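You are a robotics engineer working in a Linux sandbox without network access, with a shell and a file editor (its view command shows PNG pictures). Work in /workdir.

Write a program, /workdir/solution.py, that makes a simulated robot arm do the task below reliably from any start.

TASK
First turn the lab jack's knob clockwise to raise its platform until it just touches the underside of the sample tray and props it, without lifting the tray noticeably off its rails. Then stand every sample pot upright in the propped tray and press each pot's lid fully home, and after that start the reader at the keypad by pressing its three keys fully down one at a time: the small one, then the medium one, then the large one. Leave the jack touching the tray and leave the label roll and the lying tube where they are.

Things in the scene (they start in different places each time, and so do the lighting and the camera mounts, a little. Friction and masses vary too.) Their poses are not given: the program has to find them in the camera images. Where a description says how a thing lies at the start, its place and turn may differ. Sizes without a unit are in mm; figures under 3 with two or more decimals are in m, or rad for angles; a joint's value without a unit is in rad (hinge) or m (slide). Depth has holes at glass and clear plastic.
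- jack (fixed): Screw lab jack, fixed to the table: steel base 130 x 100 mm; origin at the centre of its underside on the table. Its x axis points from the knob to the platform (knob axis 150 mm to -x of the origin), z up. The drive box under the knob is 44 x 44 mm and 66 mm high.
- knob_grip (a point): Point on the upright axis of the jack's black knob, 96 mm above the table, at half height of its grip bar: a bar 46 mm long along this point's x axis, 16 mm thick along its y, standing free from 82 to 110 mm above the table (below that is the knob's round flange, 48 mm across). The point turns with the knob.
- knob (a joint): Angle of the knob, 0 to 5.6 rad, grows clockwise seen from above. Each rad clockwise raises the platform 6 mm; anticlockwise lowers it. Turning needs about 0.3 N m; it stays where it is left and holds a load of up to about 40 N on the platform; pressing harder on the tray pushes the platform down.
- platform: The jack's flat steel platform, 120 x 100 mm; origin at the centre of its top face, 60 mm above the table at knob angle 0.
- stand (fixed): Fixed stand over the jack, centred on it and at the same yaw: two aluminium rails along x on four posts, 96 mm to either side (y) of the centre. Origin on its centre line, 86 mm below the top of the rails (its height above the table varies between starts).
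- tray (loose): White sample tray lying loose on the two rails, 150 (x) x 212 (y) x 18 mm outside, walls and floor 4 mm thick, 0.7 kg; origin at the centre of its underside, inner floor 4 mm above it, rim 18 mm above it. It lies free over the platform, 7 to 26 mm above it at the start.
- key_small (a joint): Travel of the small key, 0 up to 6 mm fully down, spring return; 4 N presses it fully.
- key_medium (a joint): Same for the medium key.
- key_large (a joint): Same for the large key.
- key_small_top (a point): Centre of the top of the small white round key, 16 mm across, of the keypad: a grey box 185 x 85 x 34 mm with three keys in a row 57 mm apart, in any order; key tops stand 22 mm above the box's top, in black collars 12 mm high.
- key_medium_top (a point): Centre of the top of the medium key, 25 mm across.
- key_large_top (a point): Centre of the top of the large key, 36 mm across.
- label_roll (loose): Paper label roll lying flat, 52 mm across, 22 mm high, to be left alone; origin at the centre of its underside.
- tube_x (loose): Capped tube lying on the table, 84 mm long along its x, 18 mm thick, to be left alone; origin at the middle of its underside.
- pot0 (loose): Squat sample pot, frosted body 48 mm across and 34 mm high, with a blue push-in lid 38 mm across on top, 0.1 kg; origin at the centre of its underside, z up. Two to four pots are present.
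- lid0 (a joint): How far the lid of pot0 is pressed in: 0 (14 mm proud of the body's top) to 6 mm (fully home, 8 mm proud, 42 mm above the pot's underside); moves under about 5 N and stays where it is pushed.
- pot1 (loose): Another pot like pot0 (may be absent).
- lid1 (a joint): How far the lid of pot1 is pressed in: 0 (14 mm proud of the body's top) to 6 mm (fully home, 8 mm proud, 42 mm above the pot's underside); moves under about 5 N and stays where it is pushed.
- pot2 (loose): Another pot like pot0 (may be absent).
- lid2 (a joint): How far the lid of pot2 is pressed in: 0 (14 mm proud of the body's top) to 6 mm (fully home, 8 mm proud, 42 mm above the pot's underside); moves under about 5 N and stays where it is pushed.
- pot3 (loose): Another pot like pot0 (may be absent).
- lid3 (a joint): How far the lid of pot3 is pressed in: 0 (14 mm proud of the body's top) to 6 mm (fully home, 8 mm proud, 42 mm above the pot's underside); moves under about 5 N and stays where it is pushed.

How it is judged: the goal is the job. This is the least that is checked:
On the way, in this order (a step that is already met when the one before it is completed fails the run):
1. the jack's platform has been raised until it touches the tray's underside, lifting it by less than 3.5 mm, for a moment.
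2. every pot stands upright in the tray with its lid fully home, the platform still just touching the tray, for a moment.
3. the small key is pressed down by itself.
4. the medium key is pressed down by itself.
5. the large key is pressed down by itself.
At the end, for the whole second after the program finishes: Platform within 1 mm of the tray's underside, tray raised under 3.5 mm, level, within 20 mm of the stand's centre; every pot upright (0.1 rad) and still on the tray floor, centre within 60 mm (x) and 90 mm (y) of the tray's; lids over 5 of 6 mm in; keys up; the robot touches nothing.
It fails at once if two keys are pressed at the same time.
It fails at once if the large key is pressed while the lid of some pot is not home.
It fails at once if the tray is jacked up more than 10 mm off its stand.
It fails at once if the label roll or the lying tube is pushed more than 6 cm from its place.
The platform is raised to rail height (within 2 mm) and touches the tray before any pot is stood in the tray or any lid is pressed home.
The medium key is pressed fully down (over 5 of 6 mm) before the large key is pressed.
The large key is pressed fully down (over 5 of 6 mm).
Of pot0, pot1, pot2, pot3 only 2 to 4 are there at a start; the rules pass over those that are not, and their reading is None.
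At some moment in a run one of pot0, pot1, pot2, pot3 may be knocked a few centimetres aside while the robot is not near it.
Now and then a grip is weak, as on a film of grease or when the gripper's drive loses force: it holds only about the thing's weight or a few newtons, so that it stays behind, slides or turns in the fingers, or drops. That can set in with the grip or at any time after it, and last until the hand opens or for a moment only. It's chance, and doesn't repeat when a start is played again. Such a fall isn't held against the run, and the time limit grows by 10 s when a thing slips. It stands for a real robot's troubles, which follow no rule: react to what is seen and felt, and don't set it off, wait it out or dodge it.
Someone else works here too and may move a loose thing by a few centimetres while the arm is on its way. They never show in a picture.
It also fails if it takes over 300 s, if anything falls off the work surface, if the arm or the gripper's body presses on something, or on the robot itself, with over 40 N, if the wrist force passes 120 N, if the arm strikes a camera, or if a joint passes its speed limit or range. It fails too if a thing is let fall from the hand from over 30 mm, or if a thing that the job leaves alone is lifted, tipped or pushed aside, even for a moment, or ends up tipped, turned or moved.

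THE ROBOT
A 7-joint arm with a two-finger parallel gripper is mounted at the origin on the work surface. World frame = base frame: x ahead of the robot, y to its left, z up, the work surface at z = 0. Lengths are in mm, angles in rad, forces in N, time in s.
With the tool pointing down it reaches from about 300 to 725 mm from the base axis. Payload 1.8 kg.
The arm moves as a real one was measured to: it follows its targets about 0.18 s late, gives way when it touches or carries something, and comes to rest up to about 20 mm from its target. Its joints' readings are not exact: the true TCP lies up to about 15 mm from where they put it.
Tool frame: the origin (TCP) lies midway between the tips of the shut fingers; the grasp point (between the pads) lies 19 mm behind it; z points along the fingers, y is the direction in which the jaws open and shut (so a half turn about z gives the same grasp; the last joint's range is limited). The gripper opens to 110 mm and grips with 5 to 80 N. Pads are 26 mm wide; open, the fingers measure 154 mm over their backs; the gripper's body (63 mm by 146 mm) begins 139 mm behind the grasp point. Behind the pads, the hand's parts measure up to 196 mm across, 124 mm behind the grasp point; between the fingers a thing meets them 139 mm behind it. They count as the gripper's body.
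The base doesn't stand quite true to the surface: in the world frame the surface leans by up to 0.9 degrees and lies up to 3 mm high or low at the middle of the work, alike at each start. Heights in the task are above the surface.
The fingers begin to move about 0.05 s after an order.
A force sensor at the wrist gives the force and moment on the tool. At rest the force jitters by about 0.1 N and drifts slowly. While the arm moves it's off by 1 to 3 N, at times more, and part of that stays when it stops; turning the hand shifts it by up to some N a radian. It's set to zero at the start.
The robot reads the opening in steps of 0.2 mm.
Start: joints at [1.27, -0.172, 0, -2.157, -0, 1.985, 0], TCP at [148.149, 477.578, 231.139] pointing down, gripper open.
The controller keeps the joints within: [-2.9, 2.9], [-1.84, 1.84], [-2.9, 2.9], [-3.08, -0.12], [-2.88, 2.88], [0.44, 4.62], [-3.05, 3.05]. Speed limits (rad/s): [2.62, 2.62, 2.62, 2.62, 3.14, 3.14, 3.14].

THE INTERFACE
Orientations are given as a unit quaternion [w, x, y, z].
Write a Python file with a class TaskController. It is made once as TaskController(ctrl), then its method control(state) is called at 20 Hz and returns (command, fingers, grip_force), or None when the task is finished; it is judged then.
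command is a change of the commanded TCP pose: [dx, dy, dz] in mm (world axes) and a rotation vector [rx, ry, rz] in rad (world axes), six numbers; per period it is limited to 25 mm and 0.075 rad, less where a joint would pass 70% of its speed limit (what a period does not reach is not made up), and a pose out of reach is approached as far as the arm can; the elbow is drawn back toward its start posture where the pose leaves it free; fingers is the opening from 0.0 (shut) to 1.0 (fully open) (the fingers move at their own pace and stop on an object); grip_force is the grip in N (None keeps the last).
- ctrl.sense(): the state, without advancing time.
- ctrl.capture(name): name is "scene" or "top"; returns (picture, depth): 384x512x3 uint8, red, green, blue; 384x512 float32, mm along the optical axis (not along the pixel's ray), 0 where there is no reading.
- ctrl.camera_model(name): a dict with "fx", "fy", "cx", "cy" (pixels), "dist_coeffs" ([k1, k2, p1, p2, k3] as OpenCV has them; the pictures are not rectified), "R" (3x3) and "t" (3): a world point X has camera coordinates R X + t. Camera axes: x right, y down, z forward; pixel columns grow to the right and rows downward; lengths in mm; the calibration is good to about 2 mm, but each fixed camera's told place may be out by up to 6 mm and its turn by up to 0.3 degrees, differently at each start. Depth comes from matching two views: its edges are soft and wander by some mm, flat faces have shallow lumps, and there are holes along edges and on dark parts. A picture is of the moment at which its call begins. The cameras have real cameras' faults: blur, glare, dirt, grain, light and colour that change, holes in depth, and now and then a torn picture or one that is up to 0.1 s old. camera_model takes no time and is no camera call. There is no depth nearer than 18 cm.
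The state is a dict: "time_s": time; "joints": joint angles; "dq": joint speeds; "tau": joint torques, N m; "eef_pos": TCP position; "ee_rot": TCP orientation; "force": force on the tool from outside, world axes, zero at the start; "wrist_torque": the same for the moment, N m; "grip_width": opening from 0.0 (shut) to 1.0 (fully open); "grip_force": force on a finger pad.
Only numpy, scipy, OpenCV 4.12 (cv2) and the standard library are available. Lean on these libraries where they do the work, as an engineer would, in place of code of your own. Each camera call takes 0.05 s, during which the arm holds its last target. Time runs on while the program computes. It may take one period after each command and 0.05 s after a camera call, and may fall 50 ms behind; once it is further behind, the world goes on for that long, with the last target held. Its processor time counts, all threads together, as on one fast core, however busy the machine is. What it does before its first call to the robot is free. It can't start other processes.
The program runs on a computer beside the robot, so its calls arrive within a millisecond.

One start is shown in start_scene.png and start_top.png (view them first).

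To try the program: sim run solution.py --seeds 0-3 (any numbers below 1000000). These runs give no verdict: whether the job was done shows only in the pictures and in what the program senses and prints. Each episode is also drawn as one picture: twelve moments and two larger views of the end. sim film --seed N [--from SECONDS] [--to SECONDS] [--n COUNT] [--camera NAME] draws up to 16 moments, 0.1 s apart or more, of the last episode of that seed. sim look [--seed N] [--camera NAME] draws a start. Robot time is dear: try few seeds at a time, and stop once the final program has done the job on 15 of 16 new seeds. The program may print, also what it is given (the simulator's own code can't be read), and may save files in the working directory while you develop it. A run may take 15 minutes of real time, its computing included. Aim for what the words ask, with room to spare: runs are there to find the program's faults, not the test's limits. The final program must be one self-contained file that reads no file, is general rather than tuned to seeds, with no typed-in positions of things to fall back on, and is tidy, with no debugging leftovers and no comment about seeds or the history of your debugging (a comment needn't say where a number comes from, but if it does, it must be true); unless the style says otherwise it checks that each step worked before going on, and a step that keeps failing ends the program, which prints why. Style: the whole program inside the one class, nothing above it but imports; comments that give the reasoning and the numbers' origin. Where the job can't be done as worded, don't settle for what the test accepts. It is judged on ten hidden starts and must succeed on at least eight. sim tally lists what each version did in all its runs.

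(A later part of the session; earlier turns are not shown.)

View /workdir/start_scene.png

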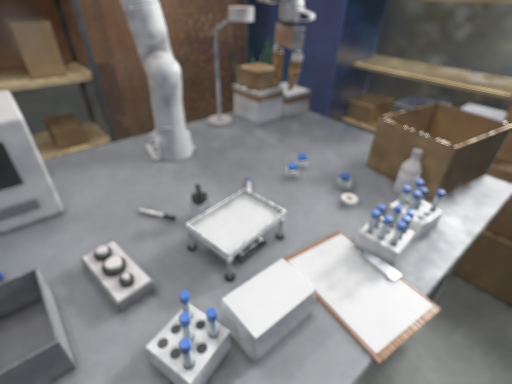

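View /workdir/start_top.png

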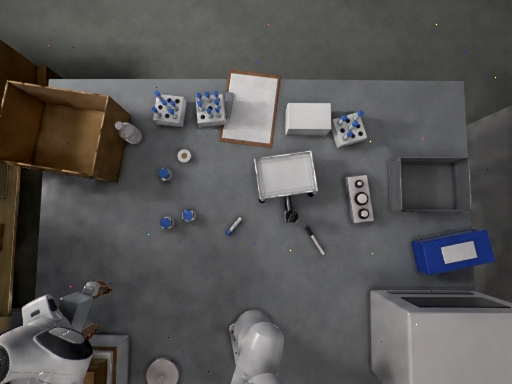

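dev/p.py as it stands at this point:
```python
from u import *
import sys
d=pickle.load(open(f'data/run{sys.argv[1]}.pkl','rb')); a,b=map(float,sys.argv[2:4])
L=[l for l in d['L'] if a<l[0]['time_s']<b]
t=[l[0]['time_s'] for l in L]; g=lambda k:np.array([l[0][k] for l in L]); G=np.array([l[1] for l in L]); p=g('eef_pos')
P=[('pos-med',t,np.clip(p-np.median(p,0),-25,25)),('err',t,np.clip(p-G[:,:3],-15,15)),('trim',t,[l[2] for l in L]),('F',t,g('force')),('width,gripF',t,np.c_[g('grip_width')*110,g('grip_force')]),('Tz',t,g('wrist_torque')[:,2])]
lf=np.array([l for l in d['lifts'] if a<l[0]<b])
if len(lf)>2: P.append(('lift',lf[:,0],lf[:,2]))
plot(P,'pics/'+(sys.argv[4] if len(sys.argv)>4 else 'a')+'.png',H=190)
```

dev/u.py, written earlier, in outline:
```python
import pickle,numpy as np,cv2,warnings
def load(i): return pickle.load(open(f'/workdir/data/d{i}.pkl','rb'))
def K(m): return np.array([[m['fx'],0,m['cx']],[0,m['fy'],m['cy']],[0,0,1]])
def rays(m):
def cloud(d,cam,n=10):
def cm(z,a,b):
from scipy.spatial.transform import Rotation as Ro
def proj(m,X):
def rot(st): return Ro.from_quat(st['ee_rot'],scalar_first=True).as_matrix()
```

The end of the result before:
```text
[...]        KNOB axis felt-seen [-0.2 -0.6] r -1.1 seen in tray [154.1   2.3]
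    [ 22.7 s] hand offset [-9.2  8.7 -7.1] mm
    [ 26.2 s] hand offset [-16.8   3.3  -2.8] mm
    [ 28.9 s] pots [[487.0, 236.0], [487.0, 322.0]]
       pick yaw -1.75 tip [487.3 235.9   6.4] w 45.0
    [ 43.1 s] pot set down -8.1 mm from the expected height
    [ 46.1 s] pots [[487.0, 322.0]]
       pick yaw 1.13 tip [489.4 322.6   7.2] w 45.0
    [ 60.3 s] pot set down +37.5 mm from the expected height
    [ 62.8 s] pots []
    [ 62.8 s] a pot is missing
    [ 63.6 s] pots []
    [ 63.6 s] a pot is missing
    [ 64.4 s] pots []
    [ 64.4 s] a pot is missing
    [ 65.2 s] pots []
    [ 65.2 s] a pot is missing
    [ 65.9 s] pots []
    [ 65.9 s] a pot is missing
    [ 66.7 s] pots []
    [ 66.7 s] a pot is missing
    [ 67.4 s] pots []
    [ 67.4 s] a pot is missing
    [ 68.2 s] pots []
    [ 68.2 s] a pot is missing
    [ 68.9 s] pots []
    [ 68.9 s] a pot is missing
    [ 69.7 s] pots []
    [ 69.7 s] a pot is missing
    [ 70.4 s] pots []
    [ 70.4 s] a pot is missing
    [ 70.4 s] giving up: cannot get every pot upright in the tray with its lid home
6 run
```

```bash
cd /workdir; python3 dev/p.py 10 36 42.5; python3 dev/p.py 8 18 37 c; cat > dev/v5.py <<'E'
from u import *
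import sys
d=pickle.load(open(f'data/run{sys.argv[1]}.pkl','rb'))
ims=[cv2.resize(np.hstack([l[1][120:260,130:330,::-1],cm(-l[2][120:260,130:330],-1250,-1050)]),None,fx=4,fy=4,interpolation=0) for l in [d['looks'][int(k)] for k in sys.argv[2:]]]
cv2.imwrite('pics/b.png',np.vstack(ims)); print([l[0] for l in d['looks']])
E
python3 dev/v5.py 11 0 1 5
```

View /workdir/pics/a.png

View /workdir/pics/b.png

View /workdir/pics/c.png

```text
[46.075, 62.825, 63.575, 64.3833, 65.1917, 65.9417, 66.6917, 67.4417, 68.1917, 68.9417, 69.6917, 70.4417]
```

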